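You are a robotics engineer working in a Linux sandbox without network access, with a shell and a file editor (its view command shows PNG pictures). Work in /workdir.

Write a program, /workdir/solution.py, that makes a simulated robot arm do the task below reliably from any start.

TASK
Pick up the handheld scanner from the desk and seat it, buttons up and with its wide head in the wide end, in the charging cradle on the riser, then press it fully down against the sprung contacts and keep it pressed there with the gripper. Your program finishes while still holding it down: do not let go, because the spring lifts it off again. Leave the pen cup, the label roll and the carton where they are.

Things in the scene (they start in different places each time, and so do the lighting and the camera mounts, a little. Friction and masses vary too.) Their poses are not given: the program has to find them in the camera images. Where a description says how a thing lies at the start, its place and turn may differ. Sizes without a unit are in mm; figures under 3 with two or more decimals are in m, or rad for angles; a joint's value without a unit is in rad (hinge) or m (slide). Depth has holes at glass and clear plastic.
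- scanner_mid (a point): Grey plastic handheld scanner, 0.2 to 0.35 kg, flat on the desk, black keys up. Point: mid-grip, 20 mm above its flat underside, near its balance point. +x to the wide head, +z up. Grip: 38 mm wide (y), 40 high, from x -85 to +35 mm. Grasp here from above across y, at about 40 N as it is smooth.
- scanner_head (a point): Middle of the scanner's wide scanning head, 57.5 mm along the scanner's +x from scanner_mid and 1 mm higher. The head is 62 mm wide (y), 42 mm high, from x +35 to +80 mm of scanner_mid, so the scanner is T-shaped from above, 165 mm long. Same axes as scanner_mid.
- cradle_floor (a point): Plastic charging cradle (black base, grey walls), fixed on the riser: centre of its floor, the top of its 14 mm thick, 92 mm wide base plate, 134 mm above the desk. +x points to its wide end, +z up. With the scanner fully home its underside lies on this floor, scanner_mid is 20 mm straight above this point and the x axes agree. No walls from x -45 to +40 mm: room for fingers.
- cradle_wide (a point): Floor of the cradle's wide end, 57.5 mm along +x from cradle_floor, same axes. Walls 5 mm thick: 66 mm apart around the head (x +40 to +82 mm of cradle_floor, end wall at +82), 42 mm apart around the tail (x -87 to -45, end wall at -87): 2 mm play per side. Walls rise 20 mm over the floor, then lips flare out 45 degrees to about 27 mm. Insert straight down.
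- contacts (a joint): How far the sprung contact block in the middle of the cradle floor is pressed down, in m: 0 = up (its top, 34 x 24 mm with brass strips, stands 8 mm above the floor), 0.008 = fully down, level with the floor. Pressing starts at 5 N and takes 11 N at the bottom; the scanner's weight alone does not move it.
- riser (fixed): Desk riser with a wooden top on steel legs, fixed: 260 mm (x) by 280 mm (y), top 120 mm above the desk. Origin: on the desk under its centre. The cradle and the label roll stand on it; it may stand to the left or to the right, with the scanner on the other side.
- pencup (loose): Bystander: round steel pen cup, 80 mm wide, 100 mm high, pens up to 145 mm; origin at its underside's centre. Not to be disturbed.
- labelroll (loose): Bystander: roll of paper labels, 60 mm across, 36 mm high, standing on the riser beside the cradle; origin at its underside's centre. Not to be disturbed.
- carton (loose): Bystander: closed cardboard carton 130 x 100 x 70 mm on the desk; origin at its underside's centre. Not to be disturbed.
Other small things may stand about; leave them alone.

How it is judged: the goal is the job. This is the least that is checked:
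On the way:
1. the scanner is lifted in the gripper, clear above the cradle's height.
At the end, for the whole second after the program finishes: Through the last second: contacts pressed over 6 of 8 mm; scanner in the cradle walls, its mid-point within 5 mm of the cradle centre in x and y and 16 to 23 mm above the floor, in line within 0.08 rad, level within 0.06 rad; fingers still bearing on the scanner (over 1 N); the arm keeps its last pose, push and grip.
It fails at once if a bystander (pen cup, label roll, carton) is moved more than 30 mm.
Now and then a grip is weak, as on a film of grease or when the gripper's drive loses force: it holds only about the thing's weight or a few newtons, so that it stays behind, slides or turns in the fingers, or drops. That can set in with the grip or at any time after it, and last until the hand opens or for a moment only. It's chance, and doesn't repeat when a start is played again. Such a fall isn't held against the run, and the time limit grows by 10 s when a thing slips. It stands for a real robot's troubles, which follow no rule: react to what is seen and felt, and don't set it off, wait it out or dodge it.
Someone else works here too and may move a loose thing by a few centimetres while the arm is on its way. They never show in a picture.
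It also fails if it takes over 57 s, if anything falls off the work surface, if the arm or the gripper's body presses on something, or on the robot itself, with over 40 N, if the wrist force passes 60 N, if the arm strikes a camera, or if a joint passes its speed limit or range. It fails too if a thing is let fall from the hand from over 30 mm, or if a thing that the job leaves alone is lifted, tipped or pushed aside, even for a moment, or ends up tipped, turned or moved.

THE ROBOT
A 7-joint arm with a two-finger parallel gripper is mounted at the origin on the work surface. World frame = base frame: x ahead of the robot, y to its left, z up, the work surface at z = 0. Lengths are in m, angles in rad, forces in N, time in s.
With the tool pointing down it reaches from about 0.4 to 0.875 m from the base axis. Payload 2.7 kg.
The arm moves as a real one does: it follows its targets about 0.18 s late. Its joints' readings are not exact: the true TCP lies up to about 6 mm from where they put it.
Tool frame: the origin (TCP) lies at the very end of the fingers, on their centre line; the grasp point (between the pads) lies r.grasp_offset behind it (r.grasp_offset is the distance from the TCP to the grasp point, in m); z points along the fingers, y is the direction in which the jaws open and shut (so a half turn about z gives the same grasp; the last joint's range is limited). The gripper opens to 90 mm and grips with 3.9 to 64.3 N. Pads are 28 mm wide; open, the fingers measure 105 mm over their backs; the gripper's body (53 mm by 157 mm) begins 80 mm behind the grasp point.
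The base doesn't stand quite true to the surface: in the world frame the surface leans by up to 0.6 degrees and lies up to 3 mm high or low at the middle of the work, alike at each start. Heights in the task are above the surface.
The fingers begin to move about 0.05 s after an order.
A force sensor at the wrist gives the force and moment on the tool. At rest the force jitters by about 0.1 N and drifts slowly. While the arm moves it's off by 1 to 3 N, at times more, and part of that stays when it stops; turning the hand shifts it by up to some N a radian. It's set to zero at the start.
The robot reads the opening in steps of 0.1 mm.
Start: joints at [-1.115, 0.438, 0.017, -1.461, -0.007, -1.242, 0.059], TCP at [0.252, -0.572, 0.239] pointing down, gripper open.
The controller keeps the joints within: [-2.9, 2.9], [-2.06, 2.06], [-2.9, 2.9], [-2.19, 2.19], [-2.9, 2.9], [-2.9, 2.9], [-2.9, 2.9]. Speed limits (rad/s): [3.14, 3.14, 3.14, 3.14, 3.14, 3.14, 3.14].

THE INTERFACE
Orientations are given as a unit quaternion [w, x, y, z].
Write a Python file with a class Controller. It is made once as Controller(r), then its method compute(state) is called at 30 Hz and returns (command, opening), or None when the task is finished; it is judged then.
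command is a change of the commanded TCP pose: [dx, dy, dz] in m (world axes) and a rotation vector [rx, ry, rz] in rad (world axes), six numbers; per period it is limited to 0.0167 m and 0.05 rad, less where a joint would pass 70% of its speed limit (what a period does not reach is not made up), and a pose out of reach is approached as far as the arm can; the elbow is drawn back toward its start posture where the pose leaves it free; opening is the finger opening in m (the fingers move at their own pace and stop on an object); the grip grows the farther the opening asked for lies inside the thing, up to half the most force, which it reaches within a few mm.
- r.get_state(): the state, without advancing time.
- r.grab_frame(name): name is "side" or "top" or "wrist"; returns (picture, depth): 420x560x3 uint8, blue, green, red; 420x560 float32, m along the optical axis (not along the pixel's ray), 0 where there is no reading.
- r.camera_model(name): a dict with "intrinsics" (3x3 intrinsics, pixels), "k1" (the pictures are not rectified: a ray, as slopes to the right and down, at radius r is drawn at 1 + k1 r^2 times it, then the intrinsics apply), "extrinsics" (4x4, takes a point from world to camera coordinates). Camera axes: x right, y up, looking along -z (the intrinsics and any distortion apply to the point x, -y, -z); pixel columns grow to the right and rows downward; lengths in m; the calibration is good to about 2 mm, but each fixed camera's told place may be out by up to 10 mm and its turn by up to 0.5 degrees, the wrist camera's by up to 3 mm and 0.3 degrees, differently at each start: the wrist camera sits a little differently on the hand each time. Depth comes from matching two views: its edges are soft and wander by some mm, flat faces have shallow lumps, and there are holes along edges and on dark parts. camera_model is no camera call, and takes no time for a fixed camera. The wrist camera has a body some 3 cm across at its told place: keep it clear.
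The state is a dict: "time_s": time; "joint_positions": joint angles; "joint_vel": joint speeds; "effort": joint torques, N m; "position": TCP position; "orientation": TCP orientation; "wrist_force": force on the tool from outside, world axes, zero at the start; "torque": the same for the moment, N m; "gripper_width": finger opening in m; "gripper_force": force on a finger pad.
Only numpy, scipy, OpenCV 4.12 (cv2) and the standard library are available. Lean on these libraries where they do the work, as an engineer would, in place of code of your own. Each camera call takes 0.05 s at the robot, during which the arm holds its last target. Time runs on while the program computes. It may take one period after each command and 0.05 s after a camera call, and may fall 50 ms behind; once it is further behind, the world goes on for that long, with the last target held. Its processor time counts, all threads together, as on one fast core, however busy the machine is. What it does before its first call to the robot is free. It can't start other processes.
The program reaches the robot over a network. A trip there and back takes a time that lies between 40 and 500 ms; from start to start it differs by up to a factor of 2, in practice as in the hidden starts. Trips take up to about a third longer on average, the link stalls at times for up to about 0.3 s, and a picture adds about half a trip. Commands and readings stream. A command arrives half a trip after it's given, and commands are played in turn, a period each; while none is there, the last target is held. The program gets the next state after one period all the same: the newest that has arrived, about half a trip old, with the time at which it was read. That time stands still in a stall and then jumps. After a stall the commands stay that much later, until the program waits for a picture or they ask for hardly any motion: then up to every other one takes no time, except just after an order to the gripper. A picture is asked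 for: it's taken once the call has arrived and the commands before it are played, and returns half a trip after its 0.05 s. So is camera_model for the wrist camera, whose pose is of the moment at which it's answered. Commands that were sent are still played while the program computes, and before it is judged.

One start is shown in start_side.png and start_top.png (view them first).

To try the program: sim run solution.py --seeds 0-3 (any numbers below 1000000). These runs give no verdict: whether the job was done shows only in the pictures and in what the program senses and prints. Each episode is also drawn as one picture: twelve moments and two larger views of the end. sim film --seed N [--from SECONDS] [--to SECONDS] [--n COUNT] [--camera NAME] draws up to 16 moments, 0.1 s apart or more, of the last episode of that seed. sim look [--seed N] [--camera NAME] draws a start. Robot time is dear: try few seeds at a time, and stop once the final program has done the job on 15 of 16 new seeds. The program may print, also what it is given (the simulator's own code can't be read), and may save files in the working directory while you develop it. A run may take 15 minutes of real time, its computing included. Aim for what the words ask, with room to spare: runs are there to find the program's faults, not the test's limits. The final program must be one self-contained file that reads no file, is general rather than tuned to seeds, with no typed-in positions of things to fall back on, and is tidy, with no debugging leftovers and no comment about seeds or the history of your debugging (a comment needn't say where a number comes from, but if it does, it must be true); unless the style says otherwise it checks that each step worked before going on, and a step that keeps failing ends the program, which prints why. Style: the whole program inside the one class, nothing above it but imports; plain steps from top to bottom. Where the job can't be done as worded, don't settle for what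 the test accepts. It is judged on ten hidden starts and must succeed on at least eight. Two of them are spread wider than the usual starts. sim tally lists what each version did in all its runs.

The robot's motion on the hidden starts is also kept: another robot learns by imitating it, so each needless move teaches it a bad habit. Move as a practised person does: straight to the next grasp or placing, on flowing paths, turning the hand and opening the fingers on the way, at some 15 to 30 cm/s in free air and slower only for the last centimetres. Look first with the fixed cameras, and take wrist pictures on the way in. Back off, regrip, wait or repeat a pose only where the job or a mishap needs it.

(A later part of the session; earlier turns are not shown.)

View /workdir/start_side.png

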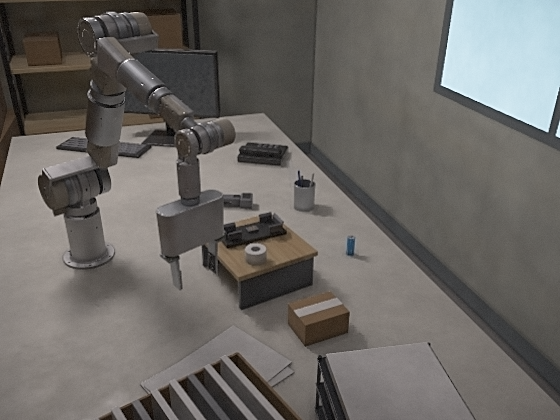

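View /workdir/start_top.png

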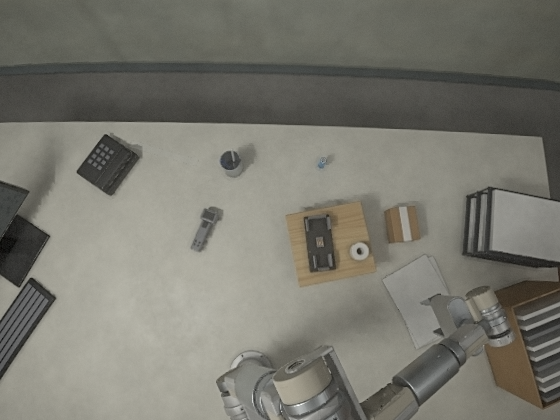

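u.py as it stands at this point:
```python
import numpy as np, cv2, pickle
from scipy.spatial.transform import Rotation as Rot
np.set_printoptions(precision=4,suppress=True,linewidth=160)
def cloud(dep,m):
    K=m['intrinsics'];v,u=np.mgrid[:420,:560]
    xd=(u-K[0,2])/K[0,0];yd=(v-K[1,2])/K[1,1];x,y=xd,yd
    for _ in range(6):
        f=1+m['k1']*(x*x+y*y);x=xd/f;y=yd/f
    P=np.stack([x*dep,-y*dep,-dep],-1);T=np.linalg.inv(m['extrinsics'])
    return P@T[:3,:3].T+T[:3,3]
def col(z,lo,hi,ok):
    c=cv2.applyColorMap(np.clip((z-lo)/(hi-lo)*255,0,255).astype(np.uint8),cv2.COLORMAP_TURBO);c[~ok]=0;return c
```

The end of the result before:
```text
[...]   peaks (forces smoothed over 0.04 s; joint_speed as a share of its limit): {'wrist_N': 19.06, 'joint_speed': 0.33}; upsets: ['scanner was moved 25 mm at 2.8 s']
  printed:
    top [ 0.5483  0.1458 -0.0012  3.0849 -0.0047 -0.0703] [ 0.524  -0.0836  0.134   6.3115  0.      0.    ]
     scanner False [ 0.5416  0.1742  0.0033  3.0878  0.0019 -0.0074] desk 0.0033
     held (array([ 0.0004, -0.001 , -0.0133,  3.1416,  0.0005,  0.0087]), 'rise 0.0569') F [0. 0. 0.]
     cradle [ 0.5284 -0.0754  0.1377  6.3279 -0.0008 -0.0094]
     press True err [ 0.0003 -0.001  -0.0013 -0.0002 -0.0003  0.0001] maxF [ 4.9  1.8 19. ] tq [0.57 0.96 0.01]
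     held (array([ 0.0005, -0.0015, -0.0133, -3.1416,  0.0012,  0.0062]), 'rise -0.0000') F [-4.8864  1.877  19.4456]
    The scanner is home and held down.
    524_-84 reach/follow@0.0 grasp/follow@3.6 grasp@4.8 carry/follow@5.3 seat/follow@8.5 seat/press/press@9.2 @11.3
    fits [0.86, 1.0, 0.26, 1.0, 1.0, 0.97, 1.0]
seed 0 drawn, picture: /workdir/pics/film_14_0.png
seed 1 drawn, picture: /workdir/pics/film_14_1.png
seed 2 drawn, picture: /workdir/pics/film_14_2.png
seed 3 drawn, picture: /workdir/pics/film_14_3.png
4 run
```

```bash
cd /workdir; cat > pl.py <<'E'
from u import *
import sys
def panel(t,series,lo,hi,title,W=1700,H=170):
    I=np.full((H,W,3),255,np.uint8);T=t[-1]
    for s in range(int(T)+1):
        x=int(s/T*(W-1));cv2.line(I,(x,0),(x,H),(225,225,225));cv2.putText(I,str(s),(x+2,H-3),0,.35,(90,90,90))
    for v in np.linspace(lo,hi,5):
        y=int((hi-v)/(hi-lo)*(H-1));cv2.line(I,(0,y),(W,y),(225,225,225));cv2.putText(I,'%.3g'%v,(W-45,max(y,10)),0,.35,(90,90,90))
    for y,c in zip(series,((0,0,220),(0,150,0),(220,0,0),(0,0,0))):
        cv2.polylines(I,[np.c_[t/T*(W-1),np.clip((hi-y)/(hi-lo),0,1)*(H-1)].astype(np.int32)],False,c,1,cv2.LINE_AA)
    cv2.putText(I,title,(5,14),0,.5,(0,0,0));return I
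out=[]
for k in sys.argv[1:]:
    log=pickle.load(open(f'd/r_{k}.pkl','rb'))[0];g=lambda n:np.array([l[n] for l in log])
    t=g('time_s');p=g('position');tg=g('target');F=g('wrist_force')-g('tare')
    u,i=np.unique(t,return_index=True);v=np.gradient(p[i],u,axis=0);sp=np.interp(t,u,np.linalg.norm(v,axis=1));sl=np.interp(t,u,np.linalg.norm(v[:,:2],axis=1))
    out+=[panel(t,[sp,sl,p[:,2],tg[:,2]],0,.4,k+' speed, lateral speed, z, z target'),panel(t,[*F.T,g('gripper_force')],-10,34,'F xyz, grip')]
cv2.imwrite('m.png',np.vstack(out))
E
python3 pl.py 495_287 394_-133 573_210 524_-84; python3 -c "
from u import *
log=pickle.load(open('d/r_394_-133.pkl','rb'))[0]
for l in log[::3]:
    if 'press' in l['tag']:print(l['time_s'],l['target'][:4],l['position'],(l['wrist_force']-l['tare']).round(1),l['torque'].round(2),round(l['gripper_force'],1))
"
```

View /workdir/m.png

View /workdir/pics/film_14_3.png

```text
9.2083 [ 0.4008 -0.1463  0.1822  0.2442] [ 0.3888 -0.1443  0.1922] [ 0.4 -0.2  1.3] [0.   0.   0.02] 32.1
9.3083 [ 0.4008 -0.1463  0.1782  0.2442] [ 0.3958 -0.1461  0.1889] [ 1.1 -0.1  0.4] [-0.   -0.09  0.02] 32.1
9.4 [ 0.4008 -0.1463  0.1747  0.2442] [ 0.3989 -0.1468  0.1857] [-0.2  0.  -0.3] [0.03 0.01 0.02] 32.1
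9.5 [ 0.4008 -0.1463  0.1723  0.2442] [ 0.4018 -0.1474  0.1833] [ 0.2 -0.3 -0. ] [ 0.02 -0.02  0.02] 32.1
9.6 [ 0.4008 -0.1463  0.1699  0.2442] [ 0.4041 -0.1478  0.1809] [0.5 0.2 1.2] [ 0.   -0.08  0.03] 32.1
9.7 [ 0.4008 -0.1463  0.1661  0.2442] [ 0.4031 -0.1474  0.1771] [ 0.7 -0.4  0.9] [ 0.02 -0.01  0.02] 32.1
9.8083 [ 0.4008 -0.1463  0.1625  0.2442] [ 0.402  -0.147   0.1735] [ 0.6 -0.7  1.4] [0.02 0.   0.02] 32.1
9.9 [ 0.4008 -0.1463  0.1594  0.2442] [ 0.4017 -0.1469  0.1704] [ 0.1 -0.5  0.5] [ 0.02 -0.01  0.02] 32.1
10.0083 [ 0.4008 -0.1463  0.1557  0.2442] [ 0.4014 -0.1468  0.1663] [ 0.5 -0.2  0.6] [ 0.02 -0.01  0.03] 32.1
10.1 [ 0.4008 -0.1463  0.1526  0.2442] [ 0.4012 -0.1467  0.1631] [ 1.1 -0.2  0.6] [ 0.01 -0.01  0.02] 32.1
10.2083 [ 0.4008 -0.1463  0.1504  0.2442] [ 0.4011 -0.1467  0.1594] [ 0.7 -0.5  1.3] [ 0.02 -0.02  0.02] 32.1
10.3083 [ 0.4008 -0.1463  0.1488  0.2442] [ 0.401  -0.1467  0.1562] [ 0.4 -0.1  6. ] [0.18 0.1  0.02] 32.1
10.4083 [ 0.4008 -0.1463  0.1477  0.2442] [ 0.401  -0.1467  0.1539] [-1.2  0.6  7.7] [0.29 0.37 0.02] 32.1
10.5 [ 0.4008 -0.1463  0.147   0.2442] [ 0.401  -0.1467  0.1519] [-1.1  1.   9.1] [0.34 0.44 0.03] 32.1
10.6 [ 0.4008 -0.1463  0.1465  0.2442] [ 0.4015 -0.1468  0.1503] [-0.8  0.9  8.6] [0.18 0.39 0.03] 32.1
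10.7 [ 0.4008 -0.1463  0.1458  0.2442] [ 0.4016 -0.1468  0.1491] [0.1 0.7 7.3] [ 0.21 -0.    0.01] 32.1
10.8 [ 0.4008 -0.1463  0.1452  0.2442] [ 0.4016 -0.1468  0.1483] [-0.   0.6  7.6] [ 0.09 -0.    0.02] 32.2
10.9 [ 0.4008 -0.1463  0.1447  0.2442] [ 0.4016 -0.1468  0.1476] [0.7 0.6 8.4] [ 0.13 -0.07  0.02] 32.2
11.0083 [ 0.4008 -0.1463  0.1441  0.2442] [ 0.4016 -0.1469  0.1469] [0.7 0.4 8.6] [ 0.12 -0.12  0.02] 32.2
11.1 [ 0.4008 -0.1463  0.1437  0.2442] [ 0.4016 -0.1469  0.1464] [0.7 0.5 9.2] [ 0.12 -0.12  0.02] 32.2
11.2 [ 0.4008 -0.1463  0.1432  0.2442] [ 0.4016 -0.1469  0.1459] [0.7 0.6 9.5] [ 0.14 -0.09  0.03] 32.2
11.3 [ 0.4008 -0.1463  0.1427  0.2442] [ 0.4015 -0.1469  0.1454] [0.4 0.7 9.7] [ 0.14 -0.08  0.03] 32.2
11.4083 [ 0.4008 -0.1463  0.1423  0.2442] [ 0.4016 -0.1469  0.1449] [0.6 0.6 9.8] [ 0.16 -0.06  0.02] 32.2
15.5083 [ 0.4042 -0.1452  0.1526  0.2411] [ 0.4044 -0.1457  0.157 ] [-0.8 -0.   1.8] [0.04 0.19 0.01] 32.1
15.6083 [ 0.4042 -0.1452  0.1503  0.2411] [ 0.4044 -0.1457  0.1569] [-1.   0.   1.9] [0.07 0.22 0.01] 32.1
15.7083 [ 0.4042 -0.1452  0.1486  0.2411] [ 0.4044 -0.1457  0.1555] [-1.1  0.3  2.8] [0.13 0.17 0.02] 32.1
15.8167 [ 0.4042 -0.1452  0.1473  0.2411] [ 0.4044 -0.1457  0.1531] [-1.   0.3  4.1] [0.1  0.22 0.03] 32.1
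15.9083 [ 0.4042 -0.1452  0.1465  0.2411] [ 0.4044 -0.1457  0.1513] [-1.2  0.5  5.7] [0.14 0.27 0.02] 32.1
16.0167 [ 0.4042 -0.1452  0.1459  0.2411] [ 0.4044 -0.1457  0.1497] [-1.5  0.6  7.3] [0.18 0.34 0.02] 32.1
16.1167 [ 0.4041 -0.1452  0.1455  0.2411] [ 0.4044 -0.1457  0.1489] [-4.1  2.7 19.3] [ 0.5   0.83 -0.  ] 32.1
16.2083 [ 0.404  -0.1452  0.1457  0.2411] [ 0.4044 -0.1457  0.1489] [-4.6  2.9 19.5] [ 0.55  0.91 -0.04] 32.1
16.3083 [ 0.4037 -0.145   0.1461  0.2411] [ 0.4044 -0.1457  0.1489] [-6.2  3.9 21.6] [ 0.73  1.26 -0.06] 32.1
16.4167 [ 0.4034 -0.1449  0.1467  0.2411] [ 0.4044 -0.1457  0.1489] [-6.2  4.4 26.1] [ 0.81  1.28 -0.07] 32.1
16.5083 [ 0.4031 -0.1447  0.1474  0.2411] [ 0.4044 -0.1457  0.1489] [-6.3  4.3 26.1] [ 0.8   1.28 -0.07] 32.1
16.6083 [ 0.4028 -0.1446  0.1481  0.2411] [ 0.4044 -0.1457  0.1489] [-6.3  4.3 26.1] [ 0.8   1.29 -0.08] 32.1
16.7083 [ 0.4025 -0.1444  0.1488  0.2411] [ 0.4044 -0.1457  0.1489] [-6.2  4.4 26. ] [ 0.81  1.29 -0.08] 32.1
16.8083 [ 0.4022 -0.1442  0.1495  0.2411] [ 0.4045 -0.1457  0.1489] [-6.3  4.4 26.1] [ 0.8   1.28 -0.08] 32.1
16.9167 [ 0.4019 -0.1441  0.1502  0.2411] [ 0.4044 -0.1457  0.1489] [-6.2  4.3 26.1] [ 0.8   1.29 -0.08] 32.1
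17.0083 [ 0.4016 -0.1439  0.1509  0.2411] [ 0.4044 -0.1457  0.1489] [-6.2  4.2 25.6] [ 0.79  1.28 -0.05] 32.1
17.1167 [ 0.4016 -0.1439  0.1509  0.2411] [ 0.4044 -0.1457  0.149 ] [-0.3  1.  13. ] [0.19 0.14 0.06] 32.1
17.2083 [ 0.4016 -0.1439  0.149   0.2411] [ 0.4044 -0.1457  0.149 ] [1.2 0.1 9.1] [-0.02 -0.24  0.07] 32.1
17.3083 [ 0.4016 -0.1439  0.1477  0.2411] [ 0.4043 -0.1457  0.1491] [ 2.1 -0.8  8. ] [-0.17 -0.47  0.06] 32.1
17.4167 [ 0.4017 -0.1439  0.1468  0.2411] [ 0.4043 -0.1457  0.149 ] [ 3.5 -0.9  9.4] [-0.21 -0.74  0.03] 32.1
17.5083 [ 0.4017 -0.1439  0.1467  0.2411] [ 0.4043 -0.1457  0.1489] [ 1.7  1.4 18. ] [ 0.23 -0.2   0.02] 32.1
17.6083 [ 0.4017 -0.1439  0.1472  0.2411] [ 0.4043 -0.1457  0.1489] [-0.5  2.8 24.6] [0.55 0.25 0.03] 32.1
17.7083 [ 0.4017 -0.1438  0.148   0.2411] [ 0.4043 -0.1457  0.1489] [-1.4  3.4 27.4] [0.7  0.47 0.03] 32.1
17.8083 [ 0.4017 -0.1437  0.1488  0.2411] [ 0.4043 -0.1457  0.1489] [-1.4  3.5 27.6] [0.71 0.48 0.02] 32.1
17.9167 [ 0.4017 -0.1436  0.1496  0.2411] [ 0.4043 -0.1457  0.1489] [-1.3  3.5 27.6] [0.71 0.49 0.03] 32.1
18.0083 [ 0.4017 -0.1435  0.1504  0.2411] [ 0.4043 -0.1457  0.1489] [-1.4  3.5 27.6] [0.7  0.48 0.03] 32.1
18.1167 [ 0.4017 -0.1434  0.1508  0.2411] [ 0.4043 -0.1457  0.1489] [ 0.9  1.8 18. ] [0.37 0.05 0.06] 32.1
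18.2083 [ 0.4017 -0.1434  0.1508  0.2411] [ 0.4043 -0.1457  0.1489] [ 1.9  0.9 13.2] [ 0.18 -0.17  0.11] 32.1
18.3083 [ 0.4017 -0.1434  0.1494  0.2412] [ 0.4043 -0.1457  0.149 ] [ 1.9  0.3 11.1] [ 0.1  -0.19  0.13] 32.1
18.4167 [ 0.4017 -0.1434  0.1479  0.2412] [ 0.4043 -0.1457  0.149 ] [ 1.5  0.2 10.6] [ 0.07 -0.17  0.11] 32.1
18.5083 [ 0.4017 -0.1434  0.1469  0.2412] [ 0.4043 -0.1457  0.149 ] [ 1.5  0.2 10.6] [ 0.08 -0.17  0.11] 32.1
18.6083 [ 0.4017 -0.1434  0.1465  0.2412] [ 0.4043 -0.1457  0.149 ] [ 3.7  0.1 12.2] [-0.01 -0.58  0.09] 32.1
18.7083 [ 0.4018 -0.1434  0.1466  0.2412] [ 0.4043 -0.1457  0.1489] [ 1.4  1.5 19.7] [0.41 0.   0.08] 32.1
18.8083 [ 0.4018 -0.1434  0.1471  0.2412] [ 0.4043 -0.1457  0.1489] [ 0.1  2.5 24.2] [0.62 0.32 0.08] 32.1
18.9167 [ 0.4018 -0.1434  0.1477  0.2412] [ 0.4043 -0.1457  0.1489] [-0.5  2.7 25.5] [0.69 0.43 0.08] 32.1
19.0083 [ 0.4018 -0.1433  0.1484  0.2412] [ 0.4043 -0.1457  0.1489] [-0.4  2.8 25.5] [0.7  0.42 0.08] 32.1
19.1083 [ 0.4018 -0.1432  0.1491  0.2412] [ 0.4043 -0.1457  0.1489] [-0.5  2.7 25.5] [0.7  0.43 0.07] 32.1
19.2167 [ 0.4018 -0.1432  0.1497  0.2412] [ 0.4043 -0.1457  0.1489] [-0.4  2.7 25.5] [0.69 0.42 0.08] 32.1
19.3167 [ 0.4018 -0.1431  0.1504  0.2412] [ 0.4043 -0.1457  0.1489] [-0.3  2.8 25.5] [0.69 0.43 0.08] 32.1
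19.4083 [ 0.4018 -0.1431  0.151   0.2412] [ 0.4043 -0.1457  0.1489] [-0.3  2.7 24.9] [0.67 0.42 0.07] 32.1
19.5083 [ 0.4018 -0.1431  0.1511  0.2412] [ 0.4043 -0.1457  0.1489] [ 1.8  1.1 15.8] [ 0.32 -0.01  0.12] 32.1
19.6167 [ 0.4018 -0.1431  0.1509  0.2413] [ 0.4043 -0.1457  0.149 ] [ 1.7  0.5 12.4] [ 0.16 -0.09  0.14] 32.1
19.7167 [ 0.4018 -0.1431  0.1495  0.2413] [ 0.4042 -0.1457  0.149 ] [ 2.3 -0.2 11.2] [-0.01 -0.29  0.11] 32.1
19.8083 [ 0.4018 -0.1431  0.148   0.2413] [ 0.4042 -0.1457  0.1491] [ 2.3 -0.4 11.1] [-0.01 -0.28  0.11] 32.1
19.9167 [ 0.4018 -0.1431  0.1469  0.2413] [ 0.4042 -0.1457  0.1491] [ 2.3 -0.3 11.1] [-0.01 -0.28  0.1 ] 32.1
20.0167 [ 0.4018 -0.1431  0.1466  0.2413] [ 0.4042 -0.1457  0.1491] [ 2.3 -0.3 11.1] [-0.01 -0.29  0.11] 32.1
20.1083 [ 0.4019 -0.1431  0.1464  0.2413] [ 0.4043 -0.1456  0.149 ] [ 1.4 -2.3 15.1] [-0.5   0.04  0.07] 32.1
20.2167 [ 0.4019 -0.1431  0.1466  0.2413] [ 0.4043 -0.1456  0.1489] [-0.4 -2.1 19.5] [-0.37  0.48  0.06] 32.1
20.3083 [ 0.4019 -0.1431  0.1468  0.2413] [ 0.4043 -0.1456  0.1489] [-1.2 -1.9 20.3] [-0.29  0.64  0.07] 32.1
20.4083 [ 0.4019 -0.1431  0.1472  0.2413] [ 0.4043 -0.1456  0.1489] [-1.3 -1.9 20.5] [-0.27  0.68  0.06] 32.1
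20.5167 [ 0.4019 -0.1431  0.1475  0.2413] [ 0.4043 -0.1456  0.1489] [-1.4 -1.8 20.5] [-0.27  0.68  0.06] 32.1
20.6083 [ 0.4019 -0.1431  0.1478  0.2413] [ 0.4043 -0.1456  0.1489] [-1.4 -1.8 20.5] [-0.27  0.68  0.07] 32.1
20.7167 [ 0.4019 -0.1431  0.1481  0.2413] [ 0.4043 -0.1456  0.1489] [-1.3 -1.9 20.5] [-0.26  0.68  0.07] 32.1
20.8167 [ 0.4019 -0.1431  0.1484  0.2413] [ 0.4043 -0.1456  0.1489] [-1.3 -1.9 20.5] [-0.27  0.68  0.07] 32.1
20.9083 [ 0.4019 -0.1431  0.1487  0.2413] [ 0.4043 -0.1456  0.1489] [-1.4 -1.9 20.5] [-0.27  0.68  0.06] 32.1
21.0167 [ 0.4019 -0.1431  0.149   0.2413] [ 0.4043 -0.1456  0.1489] [-1.4 -1.9 20.5] [-0.26  0.67  0.06] 32.1
21.1083 [ 0.4019 -0.1431  0.1494  0.2413] [ 0.4043 -0.1456  0.1489] [-1.4 -1.9 20.5] [-0.27  0.69  0.06] 32.1
21.2167 [ 0.4019 -0.1431  0.1497  0.2413] [ 0.4043 -0.1456  0.1489] [-1.3 -1.9 20.6] [-0.26  0.68  0.07] 32.1
21.3083 [ 0.4019 -0.1431  0.15    0.2413] [ 0.4043 -0.1456  0.1489] [-1.3 -1.9 20.6] [-0.27  0.68  0.07] 32.1
21.4083 [ 0.4019 -0.1431  0.1503  0.2413] [ 0.4043 -0.1456  0.1489] [-1.3 -1.8 20.4] [-0.27  0.68  0.07] 32.1
21.5167 [ 0.4019 -0.1431  0.1506  0.2413] [ 0.4043 -0.1456  0.1489] [-0.2 -2.3 19.3] [-0.4   0.41  0.06] 32.1
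21.6083 [ 0.4019 -0.1431  0.1508  0.2413] [ 0.4043 -0.1456  0.1489] [-0.1 -2.4 19.2] [-0.41  0.41  0.06] 32.1
21.7083 [ 0.4019 -0.1432  0.151   0.2413] [ 0.4043 -0.1456  0.1489] [ 1.1 -2.8 18.1] [-0.52  0.14  0.06] 32.1
```

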